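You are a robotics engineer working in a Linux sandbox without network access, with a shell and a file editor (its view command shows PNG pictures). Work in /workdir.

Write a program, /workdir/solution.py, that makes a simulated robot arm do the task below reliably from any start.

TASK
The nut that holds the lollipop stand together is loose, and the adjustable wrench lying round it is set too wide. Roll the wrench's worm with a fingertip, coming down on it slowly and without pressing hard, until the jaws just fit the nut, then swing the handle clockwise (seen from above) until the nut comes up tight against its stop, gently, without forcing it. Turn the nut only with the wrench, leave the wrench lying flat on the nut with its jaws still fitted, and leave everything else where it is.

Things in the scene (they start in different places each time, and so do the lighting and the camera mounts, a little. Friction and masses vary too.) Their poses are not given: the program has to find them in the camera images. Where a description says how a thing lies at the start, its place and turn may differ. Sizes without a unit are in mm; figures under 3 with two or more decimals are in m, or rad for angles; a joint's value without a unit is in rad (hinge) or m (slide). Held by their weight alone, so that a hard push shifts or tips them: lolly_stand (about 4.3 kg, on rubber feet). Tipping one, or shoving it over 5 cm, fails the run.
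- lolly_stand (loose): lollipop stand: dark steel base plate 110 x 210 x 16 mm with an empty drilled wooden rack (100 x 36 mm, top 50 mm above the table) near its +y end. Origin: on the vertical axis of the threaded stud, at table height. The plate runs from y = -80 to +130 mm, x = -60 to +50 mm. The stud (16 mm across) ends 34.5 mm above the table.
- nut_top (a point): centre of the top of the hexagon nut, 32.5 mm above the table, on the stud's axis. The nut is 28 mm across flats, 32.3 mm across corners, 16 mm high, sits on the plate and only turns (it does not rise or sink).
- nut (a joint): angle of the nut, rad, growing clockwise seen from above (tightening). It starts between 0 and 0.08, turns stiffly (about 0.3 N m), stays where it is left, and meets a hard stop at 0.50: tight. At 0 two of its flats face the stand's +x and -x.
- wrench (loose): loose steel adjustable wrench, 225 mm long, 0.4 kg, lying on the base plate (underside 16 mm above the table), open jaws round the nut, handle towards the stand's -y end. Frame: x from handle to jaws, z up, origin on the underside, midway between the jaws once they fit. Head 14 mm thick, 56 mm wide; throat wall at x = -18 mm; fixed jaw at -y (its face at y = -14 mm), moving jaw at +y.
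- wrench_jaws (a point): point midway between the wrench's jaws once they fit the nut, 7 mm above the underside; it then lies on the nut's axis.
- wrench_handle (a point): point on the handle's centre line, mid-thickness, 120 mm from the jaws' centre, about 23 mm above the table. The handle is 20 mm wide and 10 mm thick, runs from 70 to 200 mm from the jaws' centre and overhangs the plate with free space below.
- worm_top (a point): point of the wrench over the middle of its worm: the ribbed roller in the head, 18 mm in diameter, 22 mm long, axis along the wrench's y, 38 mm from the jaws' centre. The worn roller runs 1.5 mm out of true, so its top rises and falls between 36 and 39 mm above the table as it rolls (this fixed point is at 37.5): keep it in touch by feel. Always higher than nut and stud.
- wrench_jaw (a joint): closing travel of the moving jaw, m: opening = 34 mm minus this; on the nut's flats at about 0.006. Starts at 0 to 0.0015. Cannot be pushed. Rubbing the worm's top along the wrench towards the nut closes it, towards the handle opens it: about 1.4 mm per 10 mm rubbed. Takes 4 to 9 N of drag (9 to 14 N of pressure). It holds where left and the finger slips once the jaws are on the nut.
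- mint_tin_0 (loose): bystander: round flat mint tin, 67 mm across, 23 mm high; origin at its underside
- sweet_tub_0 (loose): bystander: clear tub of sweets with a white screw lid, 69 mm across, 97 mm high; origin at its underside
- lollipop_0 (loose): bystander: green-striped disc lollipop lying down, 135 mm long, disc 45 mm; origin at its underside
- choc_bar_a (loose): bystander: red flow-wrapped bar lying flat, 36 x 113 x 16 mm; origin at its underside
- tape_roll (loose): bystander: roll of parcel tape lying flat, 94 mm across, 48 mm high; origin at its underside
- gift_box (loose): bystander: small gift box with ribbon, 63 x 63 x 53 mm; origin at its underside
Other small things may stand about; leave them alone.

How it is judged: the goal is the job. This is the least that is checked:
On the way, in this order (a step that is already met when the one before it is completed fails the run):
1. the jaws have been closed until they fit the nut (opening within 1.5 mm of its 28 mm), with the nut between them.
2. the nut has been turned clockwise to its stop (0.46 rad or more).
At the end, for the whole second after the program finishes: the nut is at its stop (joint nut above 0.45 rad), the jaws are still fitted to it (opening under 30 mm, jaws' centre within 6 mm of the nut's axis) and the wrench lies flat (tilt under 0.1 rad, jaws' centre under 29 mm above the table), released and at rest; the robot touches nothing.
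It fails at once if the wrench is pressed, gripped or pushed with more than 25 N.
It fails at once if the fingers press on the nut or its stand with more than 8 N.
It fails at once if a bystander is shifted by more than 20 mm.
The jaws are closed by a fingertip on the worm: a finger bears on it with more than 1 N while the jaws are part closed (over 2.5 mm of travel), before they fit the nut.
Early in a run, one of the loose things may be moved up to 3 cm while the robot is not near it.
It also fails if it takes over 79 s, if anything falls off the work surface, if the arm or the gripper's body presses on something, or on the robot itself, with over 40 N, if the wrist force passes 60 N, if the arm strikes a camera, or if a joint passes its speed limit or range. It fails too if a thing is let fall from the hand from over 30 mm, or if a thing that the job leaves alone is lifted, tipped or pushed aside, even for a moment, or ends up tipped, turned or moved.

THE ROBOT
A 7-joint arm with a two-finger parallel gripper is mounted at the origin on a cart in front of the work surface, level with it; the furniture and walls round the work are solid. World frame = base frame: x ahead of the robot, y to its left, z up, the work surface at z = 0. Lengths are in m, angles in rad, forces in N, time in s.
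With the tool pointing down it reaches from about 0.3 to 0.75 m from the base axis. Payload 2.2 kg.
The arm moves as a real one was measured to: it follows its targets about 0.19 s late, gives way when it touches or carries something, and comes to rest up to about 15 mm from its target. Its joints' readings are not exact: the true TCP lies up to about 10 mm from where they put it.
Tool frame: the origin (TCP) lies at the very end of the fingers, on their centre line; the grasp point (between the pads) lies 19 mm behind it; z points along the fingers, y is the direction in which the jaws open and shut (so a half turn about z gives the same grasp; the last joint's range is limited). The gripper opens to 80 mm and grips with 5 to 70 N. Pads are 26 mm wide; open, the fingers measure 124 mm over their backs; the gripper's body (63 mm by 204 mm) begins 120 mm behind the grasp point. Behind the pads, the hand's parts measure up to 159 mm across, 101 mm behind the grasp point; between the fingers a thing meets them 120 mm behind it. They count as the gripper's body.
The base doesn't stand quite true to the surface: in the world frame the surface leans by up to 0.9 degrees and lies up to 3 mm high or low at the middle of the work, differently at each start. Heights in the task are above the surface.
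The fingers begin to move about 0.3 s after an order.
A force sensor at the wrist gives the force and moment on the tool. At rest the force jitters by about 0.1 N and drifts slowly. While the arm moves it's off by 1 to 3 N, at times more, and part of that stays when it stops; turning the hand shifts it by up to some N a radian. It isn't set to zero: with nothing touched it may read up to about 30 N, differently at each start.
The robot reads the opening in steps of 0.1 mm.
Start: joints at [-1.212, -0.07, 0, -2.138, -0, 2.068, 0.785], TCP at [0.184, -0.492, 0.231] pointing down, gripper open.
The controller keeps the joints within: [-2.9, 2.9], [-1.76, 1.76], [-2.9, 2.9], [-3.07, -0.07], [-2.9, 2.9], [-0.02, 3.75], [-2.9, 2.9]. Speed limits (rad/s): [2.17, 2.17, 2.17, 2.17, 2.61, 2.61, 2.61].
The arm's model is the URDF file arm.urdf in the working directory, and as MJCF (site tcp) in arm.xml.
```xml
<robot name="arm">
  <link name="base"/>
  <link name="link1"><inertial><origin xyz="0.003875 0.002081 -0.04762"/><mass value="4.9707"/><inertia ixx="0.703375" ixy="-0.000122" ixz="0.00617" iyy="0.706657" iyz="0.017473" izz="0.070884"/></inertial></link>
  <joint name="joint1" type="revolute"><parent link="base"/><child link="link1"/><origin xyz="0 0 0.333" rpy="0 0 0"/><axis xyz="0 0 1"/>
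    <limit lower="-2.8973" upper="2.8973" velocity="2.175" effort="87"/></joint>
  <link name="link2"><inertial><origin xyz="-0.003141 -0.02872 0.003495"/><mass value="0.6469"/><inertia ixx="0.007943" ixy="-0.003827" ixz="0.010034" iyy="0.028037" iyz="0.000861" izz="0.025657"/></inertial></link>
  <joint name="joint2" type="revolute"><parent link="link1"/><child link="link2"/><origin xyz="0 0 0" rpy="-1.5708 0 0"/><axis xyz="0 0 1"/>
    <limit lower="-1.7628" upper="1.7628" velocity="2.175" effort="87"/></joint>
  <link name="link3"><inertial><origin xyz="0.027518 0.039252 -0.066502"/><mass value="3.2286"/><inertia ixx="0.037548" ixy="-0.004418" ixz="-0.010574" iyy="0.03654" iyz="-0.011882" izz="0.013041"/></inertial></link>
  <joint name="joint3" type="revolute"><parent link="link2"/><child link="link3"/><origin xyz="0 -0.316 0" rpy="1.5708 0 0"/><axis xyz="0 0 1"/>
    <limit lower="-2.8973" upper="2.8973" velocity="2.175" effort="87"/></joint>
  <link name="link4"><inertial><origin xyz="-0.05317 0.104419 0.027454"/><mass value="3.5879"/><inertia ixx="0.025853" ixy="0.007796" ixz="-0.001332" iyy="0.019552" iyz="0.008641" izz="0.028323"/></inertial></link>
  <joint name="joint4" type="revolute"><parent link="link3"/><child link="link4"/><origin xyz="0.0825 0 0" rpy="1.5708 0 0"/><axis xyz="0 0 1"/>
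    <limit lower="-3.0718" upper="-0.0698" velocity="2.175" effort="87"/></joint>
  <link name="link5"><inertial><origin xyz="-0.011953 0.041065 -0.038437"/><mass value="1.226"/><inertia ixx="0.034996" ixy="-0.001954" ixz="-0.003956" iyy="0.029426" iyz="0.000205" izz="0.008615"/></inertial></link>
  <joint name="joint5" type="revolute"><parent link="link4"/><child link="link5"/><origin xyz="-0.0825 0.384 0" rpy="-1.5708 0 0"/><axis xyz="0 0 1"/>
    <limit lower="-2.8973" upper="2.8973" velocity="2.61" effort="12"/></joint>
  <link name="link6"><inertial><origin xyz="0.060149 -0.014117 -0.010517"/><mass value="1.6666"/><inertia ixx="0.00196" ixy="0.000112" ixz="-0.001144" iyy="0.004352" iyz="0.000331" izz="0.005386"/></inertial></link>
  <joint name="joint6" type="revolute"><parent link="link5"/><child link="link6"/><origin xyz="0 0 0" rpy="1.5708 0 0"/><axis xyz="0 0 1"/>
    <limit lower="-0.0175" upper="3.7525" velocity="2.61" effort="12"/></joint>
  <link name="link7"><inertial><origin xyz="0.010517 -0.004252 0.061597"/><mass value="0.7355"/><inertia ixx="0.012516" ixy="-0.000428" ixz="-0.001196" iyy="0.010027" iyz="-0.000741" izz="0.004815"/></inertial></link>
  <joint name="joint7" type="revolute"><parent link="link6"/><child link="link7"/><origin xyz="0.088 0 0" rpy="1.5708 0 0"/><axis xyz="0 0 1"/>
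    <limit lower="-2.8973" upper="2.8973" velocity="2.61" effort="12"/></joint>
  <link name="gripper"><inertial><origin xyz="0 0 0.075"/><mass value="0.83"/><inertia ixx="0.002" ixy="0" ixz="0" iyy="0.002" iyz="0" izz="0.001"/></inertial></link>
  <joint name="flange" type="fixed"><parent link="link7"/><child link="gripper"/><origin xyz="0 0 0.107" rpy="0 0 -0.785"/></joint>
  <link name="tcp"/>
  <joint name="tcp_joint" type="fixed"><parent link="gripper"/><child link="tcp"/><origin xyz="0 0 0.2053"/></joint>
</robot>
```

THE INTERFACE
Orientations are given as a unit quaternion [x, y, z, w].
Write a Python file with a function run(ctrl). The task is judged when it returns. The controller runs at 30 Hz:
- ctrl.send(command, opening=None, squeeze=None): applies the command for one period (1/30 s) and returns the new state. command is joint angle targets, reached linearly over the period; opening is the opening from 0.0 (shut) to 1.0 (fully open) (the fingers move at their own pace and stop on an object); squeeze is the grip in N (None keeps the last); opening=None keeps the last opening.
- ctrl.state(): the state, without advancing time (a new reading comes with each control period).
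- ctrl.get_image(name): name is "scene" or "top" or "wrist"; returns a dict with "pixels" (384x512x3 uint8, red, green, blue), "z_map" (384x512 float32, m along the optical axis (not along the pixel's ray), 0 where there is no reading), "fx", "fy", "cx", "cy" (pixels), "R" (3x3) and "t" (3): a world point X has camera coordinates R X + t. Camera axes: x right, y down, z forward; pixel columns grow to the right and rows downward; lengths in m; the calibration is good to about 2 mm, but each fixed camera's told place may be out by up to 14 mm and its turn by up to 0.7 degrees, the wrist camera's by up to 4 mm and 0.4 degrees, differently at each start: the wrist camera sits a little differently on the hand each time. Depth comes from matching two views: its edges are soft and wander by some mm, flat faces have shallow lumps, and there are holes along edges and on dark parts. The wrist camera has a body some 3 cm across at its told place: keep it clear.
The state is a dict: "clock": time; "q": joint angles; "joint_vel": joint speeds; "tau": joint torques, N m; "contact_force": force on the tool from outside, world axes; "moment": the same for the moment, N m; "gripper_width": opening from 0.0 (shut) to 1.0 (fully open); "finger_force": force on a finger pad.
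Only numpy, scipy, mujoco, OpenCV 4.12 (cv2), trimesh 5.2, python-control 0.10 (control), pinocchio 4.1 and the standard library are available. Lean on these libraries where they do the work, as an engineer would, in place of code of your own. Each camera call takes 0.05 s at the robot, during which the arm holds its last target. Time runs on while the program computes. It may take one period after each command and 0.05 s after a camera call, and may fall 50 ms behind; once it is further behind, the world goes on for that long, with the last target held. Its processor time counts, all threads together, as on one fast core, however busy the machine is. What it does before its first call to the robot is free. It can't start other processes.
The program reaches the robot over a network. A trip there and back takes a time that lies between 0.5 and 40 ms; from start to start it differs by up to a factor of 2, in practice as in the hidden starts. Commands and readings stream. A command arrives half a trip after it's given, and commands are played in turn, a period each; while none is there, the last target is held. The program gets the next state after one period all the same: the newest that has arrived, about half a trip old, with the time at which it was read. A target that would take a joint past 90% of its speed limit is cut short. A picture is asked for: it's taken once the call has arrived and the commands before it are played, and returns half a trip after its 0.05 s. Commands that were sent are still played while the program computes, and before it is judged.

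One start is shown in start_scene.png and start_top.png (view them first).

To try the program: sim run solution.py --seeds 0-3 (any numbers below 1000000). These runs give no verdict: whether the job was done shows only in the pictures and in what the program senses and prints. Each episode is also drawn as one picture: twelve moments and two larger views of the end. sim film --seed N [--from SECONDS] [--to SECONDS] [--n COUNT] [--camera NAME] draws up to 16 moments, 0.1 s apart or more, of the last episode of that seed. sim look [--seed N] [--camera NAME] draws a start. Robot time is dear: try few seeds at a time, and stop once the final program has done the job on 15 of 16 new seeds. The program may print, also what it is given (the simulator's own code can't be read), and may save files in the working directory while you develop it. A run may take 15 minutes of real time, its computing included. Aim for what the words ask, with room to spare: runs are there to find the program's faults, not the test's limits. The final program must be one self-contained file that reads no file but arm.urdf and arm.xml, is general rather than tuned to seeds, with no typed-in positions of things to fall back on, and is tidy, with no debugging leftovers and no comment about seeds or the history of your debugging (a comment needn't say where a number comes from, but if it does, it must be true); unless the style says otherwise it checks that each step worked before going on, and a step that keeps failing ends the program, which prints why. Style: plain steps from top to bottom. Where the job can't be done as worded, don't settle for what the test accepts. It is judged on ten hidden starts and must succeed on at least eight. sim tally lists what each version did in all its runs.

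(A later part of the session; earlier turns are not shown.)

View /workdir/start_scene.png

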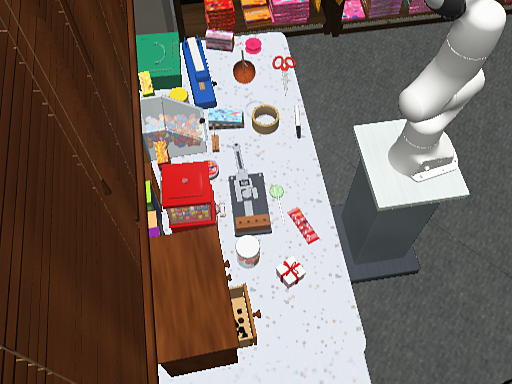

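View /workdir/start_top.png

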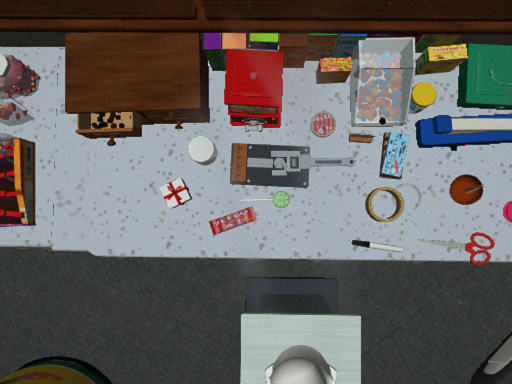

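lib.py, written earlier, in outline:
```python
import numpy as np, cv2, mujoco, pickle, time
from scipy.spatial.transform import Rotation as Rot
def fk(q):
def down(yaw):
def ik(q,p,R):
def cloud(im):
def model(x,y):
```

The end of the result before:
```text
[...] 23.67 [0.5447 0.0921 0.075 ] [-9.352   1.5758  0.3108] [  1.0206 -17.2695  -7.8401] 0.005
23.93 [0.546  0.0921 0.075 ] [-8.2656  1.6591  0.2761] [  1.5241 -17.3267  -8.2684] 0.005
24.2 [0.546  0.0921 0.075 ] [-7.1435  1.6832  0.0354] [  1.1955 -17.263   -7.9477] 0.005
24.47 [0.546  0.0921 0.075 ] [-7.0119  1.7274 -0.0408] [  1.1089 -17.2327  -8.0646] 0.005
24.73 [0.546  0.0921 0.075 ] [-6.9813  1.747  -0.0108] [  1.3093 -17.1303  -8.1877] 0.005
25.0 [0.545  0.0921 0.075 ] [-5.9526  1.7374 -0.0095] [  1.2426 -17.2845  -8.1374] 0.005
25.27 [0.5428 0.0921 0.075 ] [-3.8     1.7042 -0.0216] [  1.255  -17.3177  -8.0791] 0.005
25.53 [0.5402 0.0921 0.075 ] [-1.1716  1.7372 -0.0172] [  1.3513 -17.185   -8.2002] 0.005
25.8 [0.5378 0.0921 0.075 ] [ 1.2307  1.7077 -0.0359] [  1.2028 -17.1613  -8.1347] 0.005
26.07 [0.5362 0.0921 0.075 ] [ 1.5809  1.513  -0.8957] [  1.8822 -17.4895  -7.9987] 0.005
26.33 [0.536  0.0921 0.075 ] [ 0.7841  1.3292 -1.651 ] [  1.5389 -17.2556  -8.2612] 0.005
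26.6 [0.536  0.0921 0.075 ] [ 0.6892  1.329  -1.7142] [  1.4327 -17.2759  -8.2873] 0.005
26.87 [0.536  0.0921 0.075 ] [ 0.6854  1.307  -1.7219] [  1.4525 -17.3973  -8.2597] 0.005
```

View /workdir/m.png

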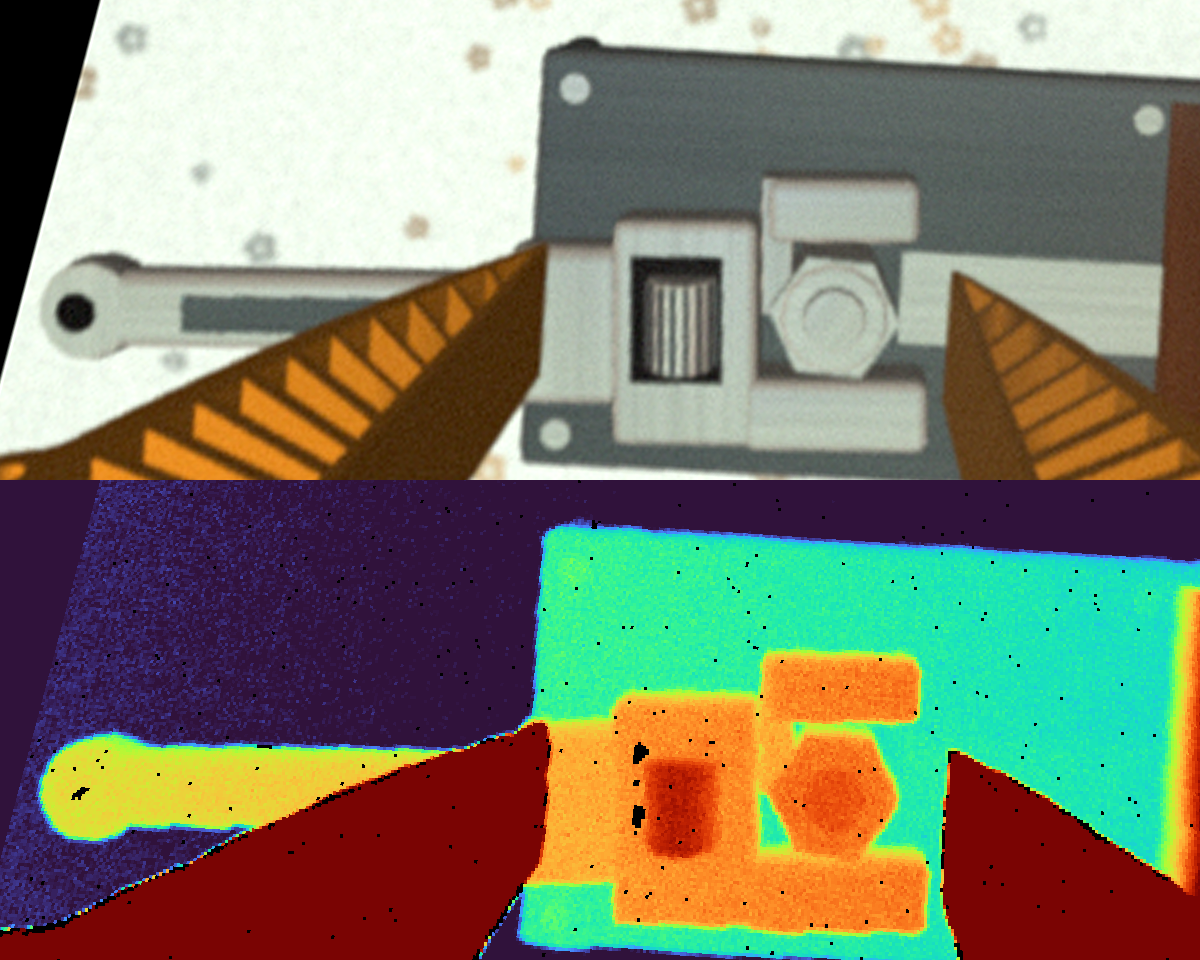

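```bash
cd /workdir; cat > a2.py <<'E'
from lib import *
import matplotlib; matplotlib.use('Agg'); import matplotlib.pyplot as plt
np.set_printoptions(precision=3,suppress=True,linewidth=200)
log,ims=pickle.load(open('d/e1.pkl','rb'))
t=np.array([s['clock'] for q,s in log]);qc=np.array([q for q,s in log]);G=lambda k:np.array([s[k] for q,s in log])
q=G('q');tau=G('tau');g=[]
for x in q:
    D.qpos[:]=x;mujoco.mj_forward(M,D);g.append(D.qfrc_bias.copy())
g=np.array(g)
f,a=plt.subplots(6,2,figsize=(18,13));m=t>8
for j in range(7):
    a[0,0].plot(t[m],(qc-q)[m,j],label=str(j+1));a[1,0].plot(t[m],(tau-g)[m,j]);a[2,0].plot(t[m],G('joint_vel')[m,j])
a[0,0].legend()
F=G('contact_force');Mo=G('moment')
for j in range(3):a[j+3,0].plot(t[m],F[m,j]);a[j+3,1].plot(t[m],Mo[m,j])
a[0,1].plot(t[m],[Rot.from_matrix(fk(x)[1]@fk(y)[1].T).as_rotvec() for x,y in zip(q[m],qc[m])])
a[1,1].plot(t[m],[(fk(x)[0]-fk(y)[0])*1000 for x,y in zip(q[m],qc[m])])
tk=[]
for x,y in zip(q,qc):
    J=fk(x)[2];tk.append((np.diag([40,30,50,25,35,25,10])+J.T@np.diag([750]*3+[15]*3)@J)@(y-x))
a[2,1].plot(t[m],np.array(tk)[m])
plt.tight_layout();plt.savefig('m.png',dpi=80)
E
python3 a2.py
```

View /workdir/m.png

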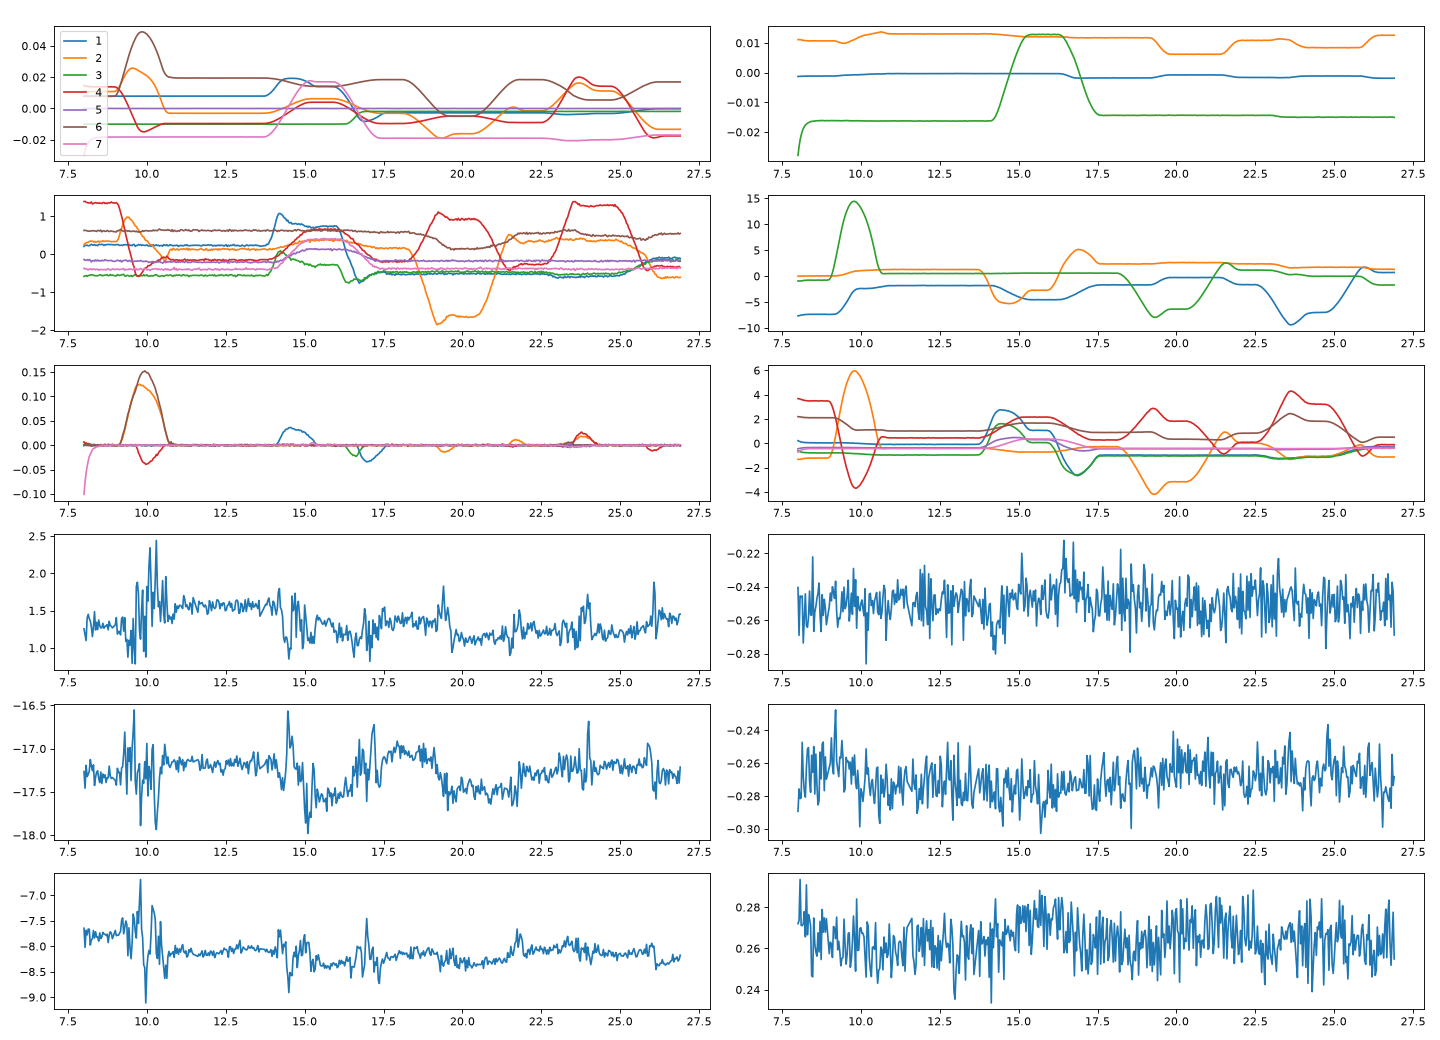

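```bash
cd /workdir; cat > a3.py <<'E'
exec(open('a2.py').read().split('f,a=')[0])
v=G('joint_vel');m=(np.abs(v).max(1)<.006)&(t>3)
A=[];b=[]
for i in np.where(m)[0]:
    J=fk(q[i])[2];e=qc[i-2]-q[i]
    A.append(np.c_[np.diag(e),J[:3].T@J[:3]@e,J[3:].T@J[3:]@e,np.eye(7)]);b.append(tau[i]-g[i])
A=np.vstack(A);b=np.hstack(b);x=np.linalg.lstsq(A,b,rcond=None)[0];print(x,np.std(A@x-b))
J=fk(q[-1])[2];K=np.diag(x[:7])+J.T@np.diag([x[7]]*3+[x[8]]*3)@J;print(J@np.linalg.inv(K)@J.T*1000)
f,ax=plt.subplots(2,1,figsize=(16,13))
for k,a in zip(('B2','A2'),ax):
    im=ims[k]['wrist'];X,Y=np.meshgrid(np.arange(-210,60,.2),np.arange(-55,55,.2))
    c=np.array([.5355,.1080]) if k=='B2' else np.array([.5355,.1080]);an=np.pi/2-.022
    P=np.stack([c[0]+(X*np.cos(an)-Y*np.sin(an))/1000,c[1]+(X*np.sin(an)+Y*np.cos(an))/1000,X*0+.0355],-1)@im['R'].T+im['t']
    u=(P[...,0]/P[...,2]*im['fx']+im['cx']).astype('f4');v=(P[...,1]/P[...,2]*im['fy']+im['cy']).astype('f4')
    a.imshow(cv2.convertScaleAbs(cv2.remap(im['pixels'],u,v,cv2.INTER_CUBIC),alpha=1.6),extent=(-210,60,-55,55),origin='lower');a.set_xticks(range(-210,60,10));a.set_yticks(range(-50,55,10));a.grid(alpha=.3,color='r')
    Z=cv2.remap(cloud(im)[...,2].astype('f4'),u,v,0)
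    for n,(x0,y0) in dict(plate=(-30,42),fixed=(0,-22),mov=(0,28),head=(-38,-22),neck=(-62,0),worm=(-38,0),stud=(0,0),h=(-170,0),tab=(-150,35)).items():print(k,n,np.nanmedian(Z[(abs(X-x0)<2)&(abs(Y-y0)<3)]).round(4))
plt.tight_layout();plt.savefig('m.png',dpi=100)
E
python3 a3.py
```

View /workdir/m.png

```text
[  47.954   54.408   43.105   20.363 -150.55    24.214   16.488  297.509    7.042   -0.048    0.394   -0.014   -0.157   -0.018   -0.096    0.026] 0.07652647998682474
[[ 2.213 -0.067  0.78   0.683 -4.231 -0.582]
 [-0.067  2.584  0.136  0.434 -0.68   3.335]
 [ 0.78   0.136  1.917  0.346 -2.018  0.002]
 [ 0.683  0.434  0.346 -1.671 -3.311  3.845]
 [-4.231 -0.68  -2.018 -3.311 16.844  0.655]
 [-0.582  3.335  0.002  3.845  0.655 43.458]]
B2 plate 0.0196
B2 fixed 0.0375
B2 mov 0.019
B2 head 0.0422
B2 neck 0.029
B2 worm 0.0342
B2 stud 0.0317
B2 h 0.0055
B2 tab 0.005
A2 plate 0.0201
A2 fixed 0.036
A2 mov 0.0198
A2 head 0.0419
A2 neck 0.179
A2 worm 0.0352
A2 stud 0.0353
A2 h 0.2345
A2 tab 0.0061
```

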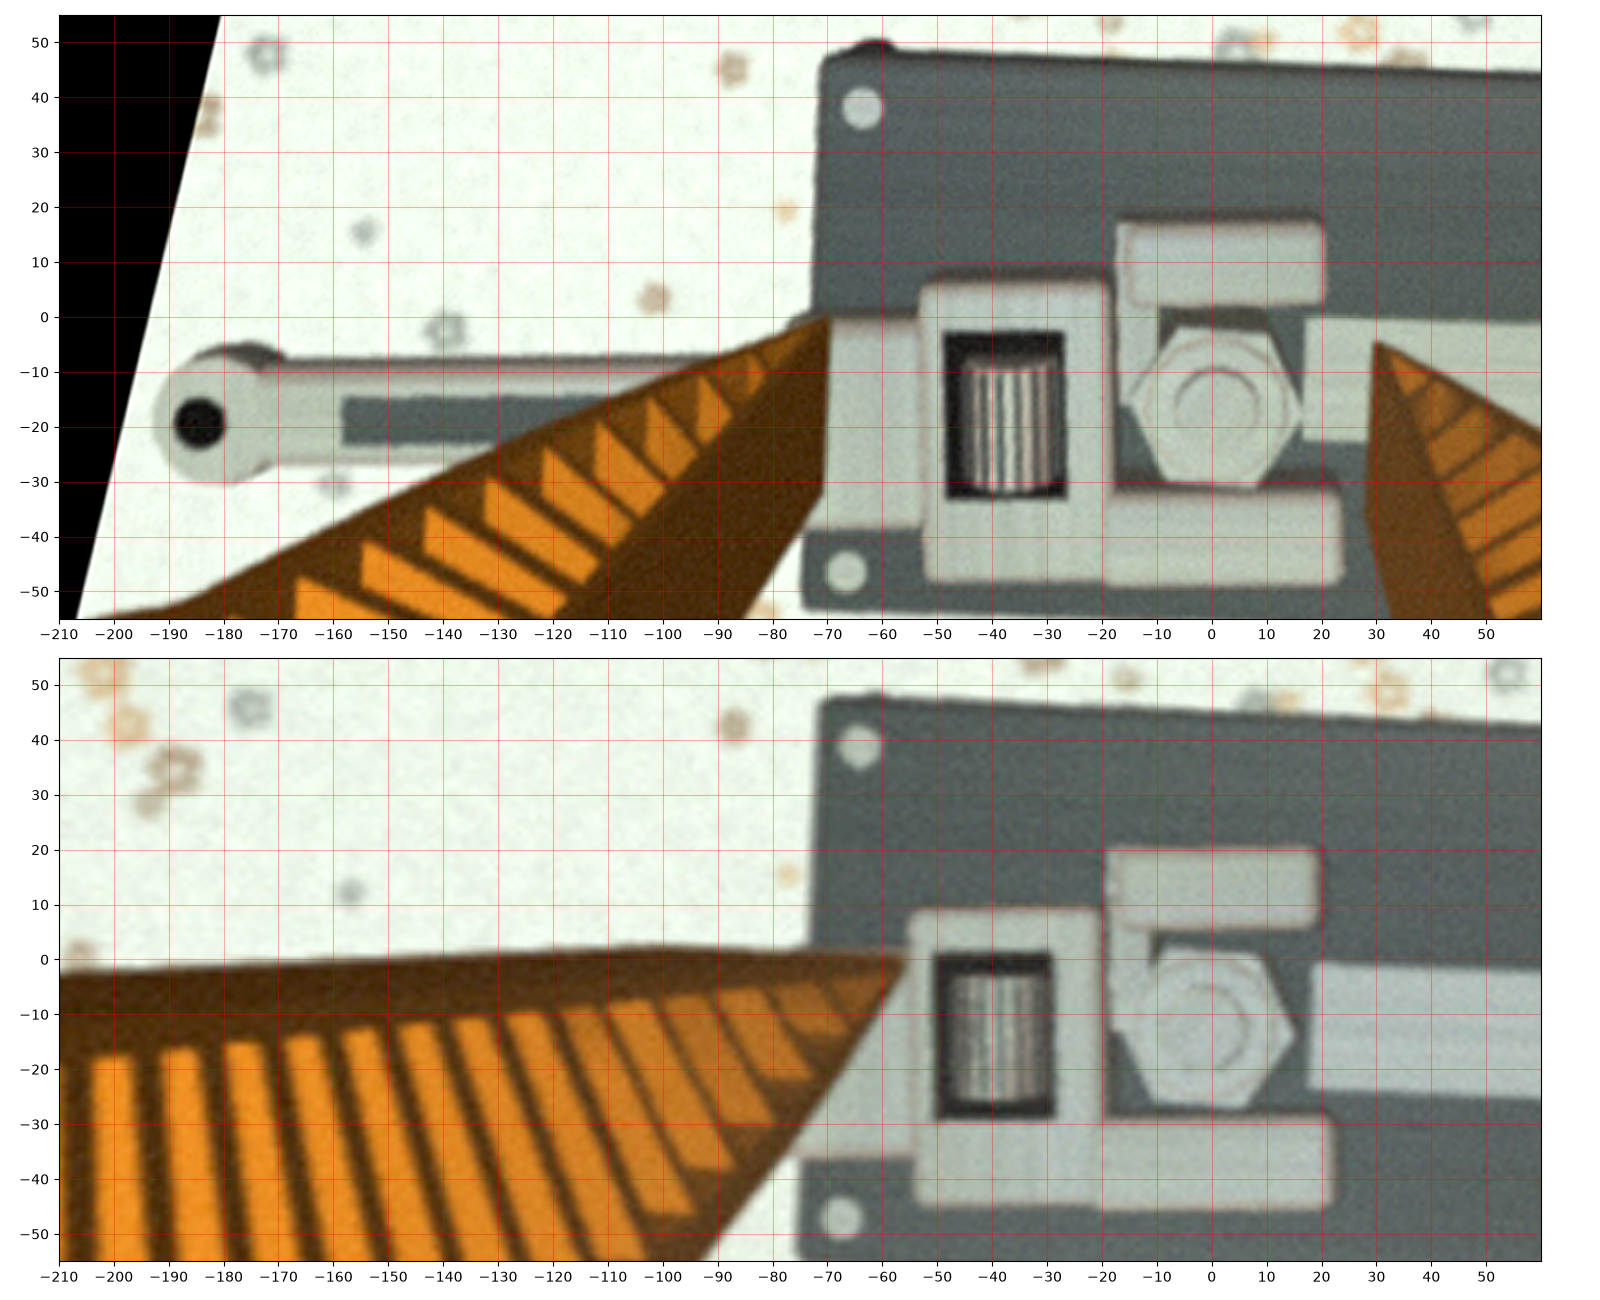

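```bash
cd /workdir; cat > solution.py <<'E'
"""Fit the adjustable wrench to the nut by rolling its worm, then tighten the nut.

The top camera finds the stand roughly; the wrist camera measures the stand, the
wrench and the jaws' opening. The shut fingertips roll the worm under force
control, then an open finger pushes the handle round until the force rises.
Units are m, rad, N and s, except in the shape tables, which are in mm.
"""
from collections import deque, namedtuple

import cv2
import mujoco
import numpy as np
from scipy.ndimage import gaussian_filter1d, map_coordinates
from scipy.optimize import least_squares
from scipy.spatial.transform import Rotation

DT = 1 / 30
UP = np.array([0.0, 0.0, 1.0])

# The job
NUT_FLATS = 0.028
NUT_STOP = 0.50
WORM_RADIUS = 0.038         # from the jaws' centre
WORM_HIGHEST = 0.039
WORM_LOWEST = 0.036
WORM_RATIO = 0.14           # jaw travel per length rubbed
FINGER_HALF_WIDTH = 0.013

# How it is done
LEAN = 0.26                 # leaning the hand keeps its body off tall things behind the stand
STROKE = 0.010              # the fingertip rubs from this far before the worm to this far past it
HOVER = 0.007               # fingertip above the worm's highest point between strokes
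PRESSURES = (12.0, 14.0)    # on the worm: at first, and once the finger has slipped
PUSH_RADIUS = 0.135         # where the handle is pushed, clear of the plate
PUSH_HEIGHT = 0.013
PUSH_GAP = 0.040            # between the fingers, astride the handle
STOP_RISE = 2.5             # rise in the push that tells the nut's stop
PUSH_LIMIT = 9.0

# The arm's servo as springs, roughly: one at each joint and one at the tool
JOINT_STIFFNESS = np.diag([48.0, 54, 43, 20, 25, 24, 16])
TOOL_STIFFNESS = np.diag([300.0] * 3 + [7.0] * 3)

# Shapes seen from above: (x from, x to, y from, y to, height)
STAND_BOXES = [(-60, 50, -80, 130, 16), (-55, 45, 90, 126, 50), (-28, 28, -50, 18, 30)]
WRENCH_BOXES = [(-195, -75, -10, 10, 28), (-75, -53, -19, 19, 28), (-53, -18, -30, 24, 30),
                (-18, 23, -31, 32, 30)]

# Straight edges: (start, end, height, direction from light to dark, moves with the jaw)
STAND_EDGES = [
    ((-60, -70), (-60, 80), 16, (1, 0), False),
    ((50, -70), (50, 80), 16, (-1, 0), False),
    ((-54, -80), (44, -80), 16, (0, 1), False),
]
WRENCH_EDGES = [
    ((-47, 15), (-29, 15), 30, (0, -1), False),     # the worm's window
    ((-47, -15), (-29, -15), 30, (0, 1), False),
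    ((-49, -13), (-49, 13), 30, (1, 0), False),
    ((-27, -13), (-27, 13), 30, (-1, 0), False),
    ((-50, 24), (-22, 24), 30, (0, 1), False),      # the head's sides
    ((-50, -30), (-22, -30), 30, (0, -1), False),
    ((-16, -31), (20, -31), 30, (0, -1), False),    # the fixed jaw's back, face and tip
    ((14, -14), (21, -14), 30, (0, 1), False),
    ((24, -28), (24, -17), 30, (1, 0), False),
    ((-13, 35), (18, 35), 30, (0, 1), True),        # the moving jaw's back and face
    ((13, 20), (19, 20), 30, (0, -1), True),
    ((-155, 4.3), (-95, 4.3), 28, (0, -1), False),  # the dark inlay along the handle
    ((-155, -4.3), (-95, -4.3), 28, (0, 1), False),
]

Pose = namedtuple("Pose", "origin yaw opening")     # origin: at table height


class StepFailed(Exception):
    pass


def heading(yaw):
    return np.array([np.cos(yaw), np.sin(yaw), 0.0])


def turn(yaw):
    return Rotation.from_rotvec(yaw * UP).as_matrix()


def tool_down(yaw, lean=0.0):
    """Fingers down with the tool's x along yaw, the hand leant to the left of that."""
    return turn(yaw) @ Rotation.from_rotvec([np.pi - lean, 0, 0]).as_matrix()


def ease(duration):
    """One value a period, rising smoothly to 1."""
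    u = np.linspace(0, 1, max(2, round(duration / DT)) + 1)[1:]
    return u * u * (3 - 2 * u)


# ---------------------------------------------------------------- seeing

def point_cloud(image):
    """World point of every pixel that has a depth."""
    v, u = np.nonzero(image["z_map"])
    rays = np.c_[(u - image["cx"]) / image["fx"], (v - image["cy"]) / image["fy"], np.ones(len(u))]
    return (rays * image["z_map"][v, u, None] - image["t"]) @ image["R"]


def project(image, points):
    """Rows, columns and depths of world points."""
    x, y, z = np.moveaxis(points @ image["R"].T + image["t"], -1, 0)
    return image["fy"] * y / z + image["cy"], image["fx"] * x / z + image["cx"], z


def fit_table(points):
    """Coefficients of the work surface: z = (x, y, 1) . table."""
    points = points[np.abs(points[:, 2]) < 0.04][::7]
    basis = np.c_[points[:, :2], np.ones(len(points))]
    table = np.array([0, 0, np.percentile(points[:, 2], 35)])
    for band in (0.008, 0.006, 0.004, 0.003, 0.002):
        flat = np.abs(basis @ table - points[:, 2]) < band
        table = np.linalg.lstsq(basis[flat], points[flat, 2], rcond=None)[0]
    return table


def match_shape(points, table, boxes, yaws, centre, reach, cell, heights):
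    """Best pose of a shape in the height map within reach of centre, heights clipped to a range."""
    pad = int(np.abs(np.array(boxes)[:, :4]).max() / 1000 / cell) + 12
    size = 2 * (int(reach / cell) + pad) + 1
    corner = np.asarray(centre[:2]) - size * cell / 2
    index = np.floor((points[:, :2] - corner) / cell).astype(int)
    inside = ((index >= 0) & (index < size)).all(axis=1)
    cells = index[inside] @ [size, 1]
    above = np.clip(points[inside, 2] - points[inside, :2] @ table[:2] - table[2], *heights) - heights[0]
    count = np.bincount(cells, minlength=size * size)
    height_map = np.bincount(cells, above, size * size) / np.maximum(count, 1)
    height_map = height_map.reshape(size, size).astype(np.float32)

    gx, gy = np.mgrid[-pad:pad + 1, -pad:pad + 1] * cell * 1000
    best = (np.inf,)
    for yaw in yaws:
        x, y = gx * np.cos(yaw) + gy * np.sin(yaw), gy * np.cos(yaw) - gx * np.sin(yaw)
        shape = np.zeros(x.shape, np.float32)
        for x0, x1, y0, y1, top in boxes:
            shape[(x > x0) & (x < x1) & (y > y0) & (y < y1)] = np.clip(top / 1000, *heights) - heights[0]
        mask = cv2.dilate(np.float32(shape > 0), np.ones((9, 9)))
        misfit = cv2.matchTemplate(height_map, shape, cv2.TM_SQDIFF, mask=mask) / np.sum(shape ** 2)
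        score, _, (col, row), _ = cv2.minMaxLoc(misfit)
        if score < best[0]:
            best = (score, corner + (np.array([row, col]) + pad + 0.5) * cell, yaw)
    score, xy, yaw = best
    if score > 0.6:
        raise StepFailed(f"nothing in view has the shape looked for (misfit {score:.2f})")
    return Pose(np.r_[xy, xy @ table[:2] + table[2]], yaw, 0.033)


def fit_edges(image, edges, guess):
    """Refine a pose, and the opening if it has a jaw, on the edges in the colour picture."""
    samples = [(np.r_[xy, z] / 1000, np.r_[normal, 0.0], moves)
               for start, end, z, normal, moves in edges
               for xy in np.linspace(start, end, int(np.hypot(*np.subtract(end, start)) / 1.5))]
    local, normals, moving = map(np.array, zip(*samples))
    grey = np.float32(image["pixels"]).mean(axis=2)
    depth = np.where(image["z_map"] > 0, image["z_map"], np.float32(9))
    nearest = cv2.erode(depth, np.ones((9, 9)))

    def place(x):
        points = local + np.outer(moving, [0, x[3] - 0.034, 0])
        return points @ turn(x[2]).T + [x[0], x[1], guess.origin[2]]

    x = np.r_[guess.origin[:2], guess.yaw, guess.opening]
    for reach in (0.005, 0.003, 0.0015):
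        points, across = place(x), normals @ turn(x[2]).T
        offsets = np.arange(-reach, reach, 0.0001)
        rows, cols, z = project(image, points[:, None] + offsets[:, None] * across[:, None])
        profiles = map_coordinates(grey, [rows, cols], order=1, mode="nearest")
        drop = -gaussian_filter1d(profiles, 4, axis=1, order=1, mode="nearest")
        in_view = (map_coordinates(nearest, [rows, cols], order=0) > z - 0.02).all(axis=1)
        seen = in_view & (drop.max(axis=1) > 0.006 * np.median(profiles))
        if seen.sum() < 60 or (moving.any() and (seen & moving).sum() < 10):
            raise StepFailed("too few edges are in view")
        found = points + offsets[drop.argmax(axis=1), None] * across
        fit = least_squares(lambda x: 1000 * ((place(x) - found) * across).sum(axis=1)[seen],
                            x, loss="cauchy", f_scale=0.4, x_scale=[1, 1, 20, 1])
        x = fit.x
    if np.median(np.abs(fit.fun)) > 0.5:
        raise StepFailed("the edges in view do not fit the shape")
    return Pose(np.r_[x[:2], guess.origin[2]], x[2], x[3])


def measure_wrench(image, guess):
    """The wrench near a guess: its height from the depth of its head, the rest from its edges."""
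    local = (point_cloud(image) - guess.origin) @ turn(guess.yaw)
    on_head = (np.abs(local - [-0.015, -0.023, 0.030]) < [0.033, 0.004, 0.008]).all(axis=1)
    if on_head.sum() < 30:
        raise StepFailed("the wrench's head is not where it was expected")
    origin = guess.origin + (np.median(local[on_head, 2]) - 0.030) * UP
    return fit_edges(image, WRENCH_EDGES, guess._replace(origin=origin))


def survey(image, near):
    """Table, stand and wrench in a wrist picture taken from above."""
    points = point_cloud(image)
    points = points[points[:, 2] < 0.08]
    table = fit_table(points)
    stand = match_shape(points, table, STAND_BOXES, near.yaw + np.linspace(-0.24, 0.24, 13),
                        near.origin, 0.07, 0.003, (0, 0.06))
    stand = fit_edges(image, STAND_EDGES, stand)
    wrench = match_shape(points, table, WRENCH_BOXES, stand.yaw + np.pi / 2 + np.linspace(-0.7, 0.25, 33),
                         stand.origin, 0.012, 0.002, (0.019, 0.028))
    return table, stand, measure_wrench(image, wrench)


def find_fingertip(image, tcp, rotation):
    """Where the wrist camera sees the shut fingertips, from the TCP, in the tool frame."""
    local = (point_cloud(image) - tcp) @ rotation
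    fingers = local[(np.abs(local - [0.01, 0, -0.04]) < [0.012, 0.04, 0.02]).all(axis=1)]
    if len(fingers) < 300:
        raise StepFailed("the wrist camera does not see the fingers")
    return np.array([np.percentile(fingers[:, 0], 90) - FINGER_HALF_WIDTH,
                     np.percentile(fingers[:, 1], [5, 95]).mean(), 0.0])


# ---------------------------------------------------------------- moving

class Arm:
    """Steers the fingertip, trimming out the soft servo's sag and friction from the joint readings."""

    def __init__(self, ctrl):
        self.ctrl = ctrl
        self.model = mujoco.MjModel.from_xml_path("arm.xml")
        self.data = mujoco.MjData(self.model)
        self.tip_offset = np.zeros(3)
        self.force_zero = np.zeros(3)
        self.trim = np.zeros(6)
        self.opening = 1.0
        self.read(ctrl.state())
        self.command = self.state["q"].copy()
        self.goal, self.goal_rotation = self.tip, self.rotation
        self.past_goals = deque([(self.goal, self.goal_rotation)], maxlen=6)

    def kinematics(self, q):
        self.data.qpos[:] = q
        mujoco.mj_kinematics(self.model, self.data)
        mujoco.mj_comPos(self.model, self.data)
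        jacobian = np.zeros((6, 7))
        mujoco.mj_jacSite(self.model, self.data, jacobian[:3], jacobian[3:], 0)
        rotation = self.data.site_xmat[0].reshape(3, 3).copy()
        return self.data.site_xpos[0] + rotation @ self.tip_offset, rotation, jacobian

    def solve(self, q, position, rotation):
        """Joint angles for a pose, starting from q and leaving the third joint alone."""
        q, used = q.copy(), [0, 1, 3, 4, 5, 6]
        for _ in range(20):
            p, r, jacobian = self.kinematics(q)
            error = np.r_[position - p, Rotation.from_matrix(rotation @ r.T).as_rotvec()]
            if np.abs(error).max() < 1e-5:
                return q
            q[used] += np.linalg.solve(jacobian[:, used], error)
        raise StepFailed("a pose is out of the arm's reach")

    def read(self, state):
        self.state = state
        self.tip, self.rotation, self.jacobian = self.kinematics(state["q"])
        self.force = state["contact_force"] - self.force_zero

    def send(self, q):
        self.command = q
        self.read(self.ctrl.send(q, opening=self.opening, squeeze=40))

    def step(self, goal, rotation=None, push=np.zeros(3), loose=()):
        """One period towards a pose, adding a push; the arm may give way along the loose directions."""
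        self.goal = goal
        self.goal_rotation = self.goal_rotation if rotation is None else rotation
        self.past_goals.append((self.goal, self.goal_rotation))
        due, due_rotation = self.past_goals[0]
        error = due - self.tip
        for direction in loose:
            error -= direction * (direction @ error)
        self.trim[:3] += DT * (2.5 * np.clip(error, -0.008, 0.008) + 0.003 * np.tanh(error / 0.001))
        self.trim[3:] += DT * 2.0 * Rotation.from_matrix(due_rotation @ self.rotation.T).as_rotvec()
        self.trim = np.clip(self.trim, *np.outer([-1, 1], [0.025] * 3 + [0.1] * 3))

        stiffness = JOINT_STIFFNESS + self.jacobian.T @ TOOL_STIFFNESS @ self.jacobian
        shift = self.trim + self.jacobian @ np.linalg.solve(stiffness, self.jacobian[:3].T @ push)
        self.send(self.solve(self.command, goal + shift[:3],
                             Rotation.from_rotvec(shift[3:]).as_matrix() @ self.goal_rotation))

    def swing_to(self, goal, rotation, duration):
        """A long move in joint space."""
        start, seed = self.command, self.command.copy()
        seed[0] = np.arctan2(goal[1], goal[0])
        seed[6] = np.pi / 4 + seed[0] - np.arctan2(rotation[1, 0], rotation[0, 0])
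        end = self.solve(seed, goal, rotation)
        for u in ease(duration):
            self.send(start + u * (end - start))
        self.goal, self.goal_rotation = goal, rotation
        self.past_goals.extend([(goal, rotation)] * self.past_goals.maxlen)
        self.wait(0.5)

    def move(self, goal, duration, rotation=None, force_limit=10.0):
        """A straight move through free space."""
        start, start_rotation = self.goal, self.goal_rotation
        rotation = start_rotation if rotation is None else rotation
        change = Rotation.from_matrix(rotation @ start_rotation.T).as_rotvec()
        for u in ease(duration):
            self.step(start + u * (goal - start), Rotation.from_rotvec(u * change).as_matrix() @ start_rotation)
            if np.linalg.norm(self.force) > force_limit:
                raise StepFailed("the hand met something in its way")

    def settle(self, tolerance=0.0012, timeout=1.5):
        for tick in range(round(timeout / DT)):
            self.step(self.goal)
            if tick >= 5 and np.linalg.norm(self.goal - self.tip) < tolerance:
                return
        if np.linalg.norm(self.goal - self.tip) > 0.005:
            raise StepFailed("the arm does not reach its goal")

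    def wait(self, duration):
        for _ in range(round(duration / DT)):
            self.send(self.command)

    def zero_force(self):
        """Come to rest and take the force sensor's reading as zero."""
        readings = []
        for _ in range(9):
            self.send(self.command)
            readings.append(self.state["contact_force"])
        self.force_zero = np.mean(readings[3:], axis=0)
        self.read(self.state)

    def look(self):
        self.zero_force()
        return self.ctrl.get_image("wrist")


# ---------------------------------------------------------------- the steps

def retry(attempt, tries=3):
    for left in reversed(range(tries)):
        try:
            return attempt()
        except StepFailed:
            if not left:
                raise


def find_stand(ctrl):
    points = point_cloud(ctrl.get_image("top"))
    points = points[(np.abs(points[:, :2] - [0.55, 0]) < [0.3, 0.6]).all(axis=1)]
    return match_shape(points, fit_table(points), STAND_BOXES, np.linspace(-0.7, 0.7, 21),
                       (0.5, 0), 0.3, 0.004, (0, 0.06))


def viewpoint(stand):
    """Pose from which the wrist camera sees the stand, and the handle between the open fingers."""
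    return stand.origin + turn(stand.yaw) @ [-0.010, -0.075, 0.150], tool_down(stand.yaw + np.pi / 2)


def stroke_start(wrench):
    return wrench.origin - (WORM_RADIUS + STROKE) * heading(wrench.yaw) + (WORM_HIGHEST + HOVER) * UP


def rub_worm(arm, wrench, pressure):
    """One stroke over the worm towards the nut, ending above where it began."""
    along, start = heading(wrench.yaw), stroke_start(wrench)
    arm.move(start, 0.3, tool_down(wrench.yaw, LEAN))
    arm.settle(0.0015)

    # Come down slowly until the worm is felt.
    while arm.force[2] < 1.5:
        if arm.tip[2] < wrench.origin[2] + WORM_LOWEST - 0.008 or arm.goal[2] < wrench.origin[2] + 0.02:
            raise StepFailed("the fingertip did not meet the worm")
        arm.step(arm.goal - 0.008 * DT * UP)
    contact = np.r_[start[:2], arm.tip[2]]

    # Build up the pressure, then hold it while drawing the fingertip along.
    extra = 0.0
    for u in ease(1.0):
        wanted = 1.5 + u * (pressure - 1.5)
        arm.step(contact, push=-wanted * UP, loose=[UP])
    lead = 0.0
    while (arm.tip - start) @ along < 2 * STROKE - 0.002 and lead < 0.065:
        error = pressure - arm.force[2]
        extra = np.clip(extra + 3.0 * DT * error, -8, 8)
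        lead += 0.016 * DT
        arm.step(contact + lead * along, push=-(pressure + extra + 0.4 * error) * UP, loose=[UP, along])
        if arm.tip[2] < contact[2] - 0.007 or np.linalg.norm(arm.force) > 21:
            break

    # Let go of the drag before the pressure, so that the fingertip does not shoot forward.
    ahead, here = arm.goal, contact + ((arm.tip - contact) @ along) * along
    for u in ease(0.4):
        arm.step(ahead + u * (here - ahead), push=-(pressure + extra) * (1 - 0.3 * u) * UP, loose=[UP, along])
    for u in ease(0.5):
        arm.step(here, push=-(pressure + extra) * 0.7 * (1 - u) * UP, loose=[UP, along])
    arm.move(np.r_[here[:2], start[2] + 0.002], 0.5, force_limit=20)
    arm.settle(0.004)
    arm.move(start, 0.8)


def fit_jaws(arm, wrench):
    """Stroke the worm until the jaws are on the nut."""
    pressure = PRESSURES[0]
    for _ in range(6):
        before = wrench.opening
        rub_worm(arm, wrench, pressure)
        wrench = retry(lambda: measure_wrench(arm.look(), wrench._replace(opening=max(NUT_FLATS, before - 0.002))))
        closed = before - wrench.opening
        print(f"{arm.state['clock']:.1f} s: jaws at {1000 * wrench.opening:.1f} mm", wrench)
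        slipped = closed < 0.5 * WORM_RATIO * 2 * STROKE
        if slipped and wrench.opening < NUT_FLATS + 0.0008:
            return wrench
        if slipped:
            pressure = PRESSURES[1]
    raise StepFailed(f"the jaws stay {1000 * wrench.opening:.1f} mm apart")


def swing_handle(arm, table, wrench):
    """Stand the fingers astride the handle and push it clockwise until the nut stops."""
    def astride(yaw):
        point = wrench.origin - PUSH_RADIUS * heading(yaw)
        return point + (PUSH_HEIGHT + (point - wrench.origin)[:2] @ table[:2]) * UP

    arm.opening = PUSH_GAP / 0.080
    arm.move(astride(wrench.yaw) + 0.035 * UP, 1.6, tool_down(wrench.yaw))
    arm.settle(0.002)
    arm.zero_force()
    arm.move(astride(wrench.yaw), 1.5, force_limit=4.0)
    arm.settle(0.002)
    arm.zero_force()

    slack = (PUSH_GAP / 2 - 0.010) / PUSH_RADIUS
    ordered, pushes, turning = 0.0, [], []
    while True:
        radial = wrench.origin - arm.tip
        yaw = np.arctan2(radial[1], radial[0])
        swung, forward = wrench.yaw - yaw, heading(yaw + np.pi / 2)
        pushes.append(-arm.force @ forward)
        push = np.mean(pushes[-4:])
        if swung > slack + 0.12:
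            turning.append(push)
        if push > PUSH_LIMIT or (turning and push > np.median(turning) + STOP_RISE) or ordered > 1.0:
            break
        ordered += 0.012 * DT / PUSH_RADIUS
        arm.step(astride(yaw) + (ordered - swung) * PUSH_RADIUS * forward, tool_down(yaw), loose=[forward])
    print(f"{arm.state['clock']:.1f} s: swung {swung - slack:.2f} rad, push {np.median(turning or [0]):.1f} N, "
          f"{push:.1f} N at the end")

    # Ease off, centre the fingers on the handle and lift them clear.
    ahead, clear = arm.goal, astride(yaw + slack)
    for u in ease(0.8):
        arm.step(ahead + u * (clear - ahead), loose=[forward])
    arm.settle(0.003)
    arm.move(clear + 0.05 * UP, 1.2)
    return push > np.median(turning or [0]) + STOP_RISE


def tighten(ctrl):
    # 1. Find the stand, then measure it and the wrench from close above.
    arm = Arm(ctrl)
    stand = retry(lambda: find_stand(ctrl))
    arm.swing_to(*viewpoint(stand), 3.0)
    table, stand, wrench = retry(lambda: survey(arm.look(), stand))
    print(table, stand, wrench)

    # 2. Shut the fingers, bring them over the worm and measure again from there.
    arm.opening = 0.0
    arm.move(stroke_start(wrench) + 0.008 * UP, 2.2, tool_down(wrench.yaw, LEAN))
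    arm.settle(0.003)
    image = arm.look()
    arm.tip_offset = find_fingertip(image, arm.tip, arm.rotation)
    wrench = measure_wrench(image, wrench)
    print(arm.tip_offset, wrench)

    # 3. Roll the worm until the jaws fit.
    wrench = fit_jaws(arm, wrench)

    # 4. Swing the handle until the nut is felt to stop.
    stopped = swing_handle(arm, table, wrench)

    # 5. Check the result from above.
    arm.opening = 1.0
    position, rotation = viewpoint(stand)
    arm.move(position, 1.8, rotation)
    table, stand, wrench = retry(lambda: survey(arm.look(), stand))
    print(stopped, stand, wrench, stand.yaw + np.pi / 2 - wrench.yaw)


def run(ctrl):
    try:
        tighten(ctrl)
    except StepFailed as failure:
        print(f"Stopped: {failure}")
E
cat > harness.py <<'E'

_run=run
def run(ctrl):
    import pickle,os
    log=[];ims=[]
    class C:
        def state(s):return ctrl.state()
        def send(s,q,**k):
            r=ctrl.send(q,**k);log.append((np.array(q),r));return r
        def get_image(s,n):
            im=ctrl.get_image(n);ims.append((n,im,ctrl.state()));return im
    try:_run(C())
    finally:
        tag='%05d'%(abs(log[0][1]['contact_force'].sum())*1e3) if log else 'x'
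        pickle.dump((log,ims),open(f'd/r{tag}.pkl','wb'));print('log',tag)
E
cat > t1.py <<'E'
from solution import *
import pickle,time
log,ims=pickle.load(open('d/e1.pkl','rb'))
class C:
    def get_image(s,n):return ims['0'][n]
t=time.time();st=find_stand(C());print(st,time.time()-t)
for k in('A','A2','B','B2'):
    t=time.time()
    try:print(k,*survey(ims[k]['wrist'],st),time.time()-t,sep='\n  ')
    except StepFailed as e:print(k,e)
import lib
for k in('A','B3'):
    p,R,_=lib.fk(ims[k]['s']['q']);print(find_fingertip(ims[k]['wrist'],p,R))
print(tool_down(np.pi/2,LEAN))
E
python3 t1.py
```

```text
Pose(origin=array([ 0.536     ,  0.132     , -0.00520146]), yaw=np.float64(-0.07000000000000006), opening=0.033) 0.3987157344818115
A
  [-0.00577557 -0.01722995  0.00787389]
  Pose(origin=array([0.54772535, 0.10675671, 0.0028824 ]), yaw=np.float64(-0.060249772209425664), opening=np.float64(0.033))
  Pose(origin=array([0.55019638, 0.10573649, 0.00491841]), yaw=np.float64(1.5489018674175956), opening=np.float64(0.0339736558721053))
  1.0088567733764648
A2
  [-0.00563486 -0.01718604  0.00778926]
  Pose(origin=array([0.54775388, 0.10672536, 0.00294838]), yaw=np.float64(-0.06057776141854161), opening=np.float64(0.033))
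  Pose(origin=array([0.55022063, 0.10573139, 0.00500939]), yaw=np.float64(1.54731605514978), opening=np.float64(0.03407315257890947))
  0.8898777961730957
B
  [-0.00252306 -0.01685737  0.00592361]
  Pose(origin=array([0.55158728, 0.10684122, 0.00275581]), yaw=np.float64(-0.05714597574708612), opening=np.float64(0.033))
  Pose(origin=array([0.55439104, 0.10599844, 0.00486957]), yaw=np.float64(1.5605391398228654), opening=np.float64(0.03376683538331975))
  0.9246518611907959
B2
  [-0.00272825 -0.01539048  0.00567862]
  Pose(origin=array([0.55104995, 0.10878037, 0.002505  ]), yaw=np.float64(-0.05427694616287467), opening=np.float64(0.033))
  Pose(origin=array([0.55377208, 0.10779738, 0.00473951]), yaw=np.float64(1.561003271322371), opening=np.float64(0.03384438660899859))
  0.9516654014587402
[-0.00245233 -0.00251565  0.        ]
[-0.00245664 -0.00264752  0.        ]
[[ 2.22044605e-16  9.66389978e-01  2.57080552e-01]
 [ 1.00000000e+00 -2.14581681e-16 -5.70833496e-17]
 [ 0.00000000e+00  2.57080552e-01 -9.66389978e-01]]
```

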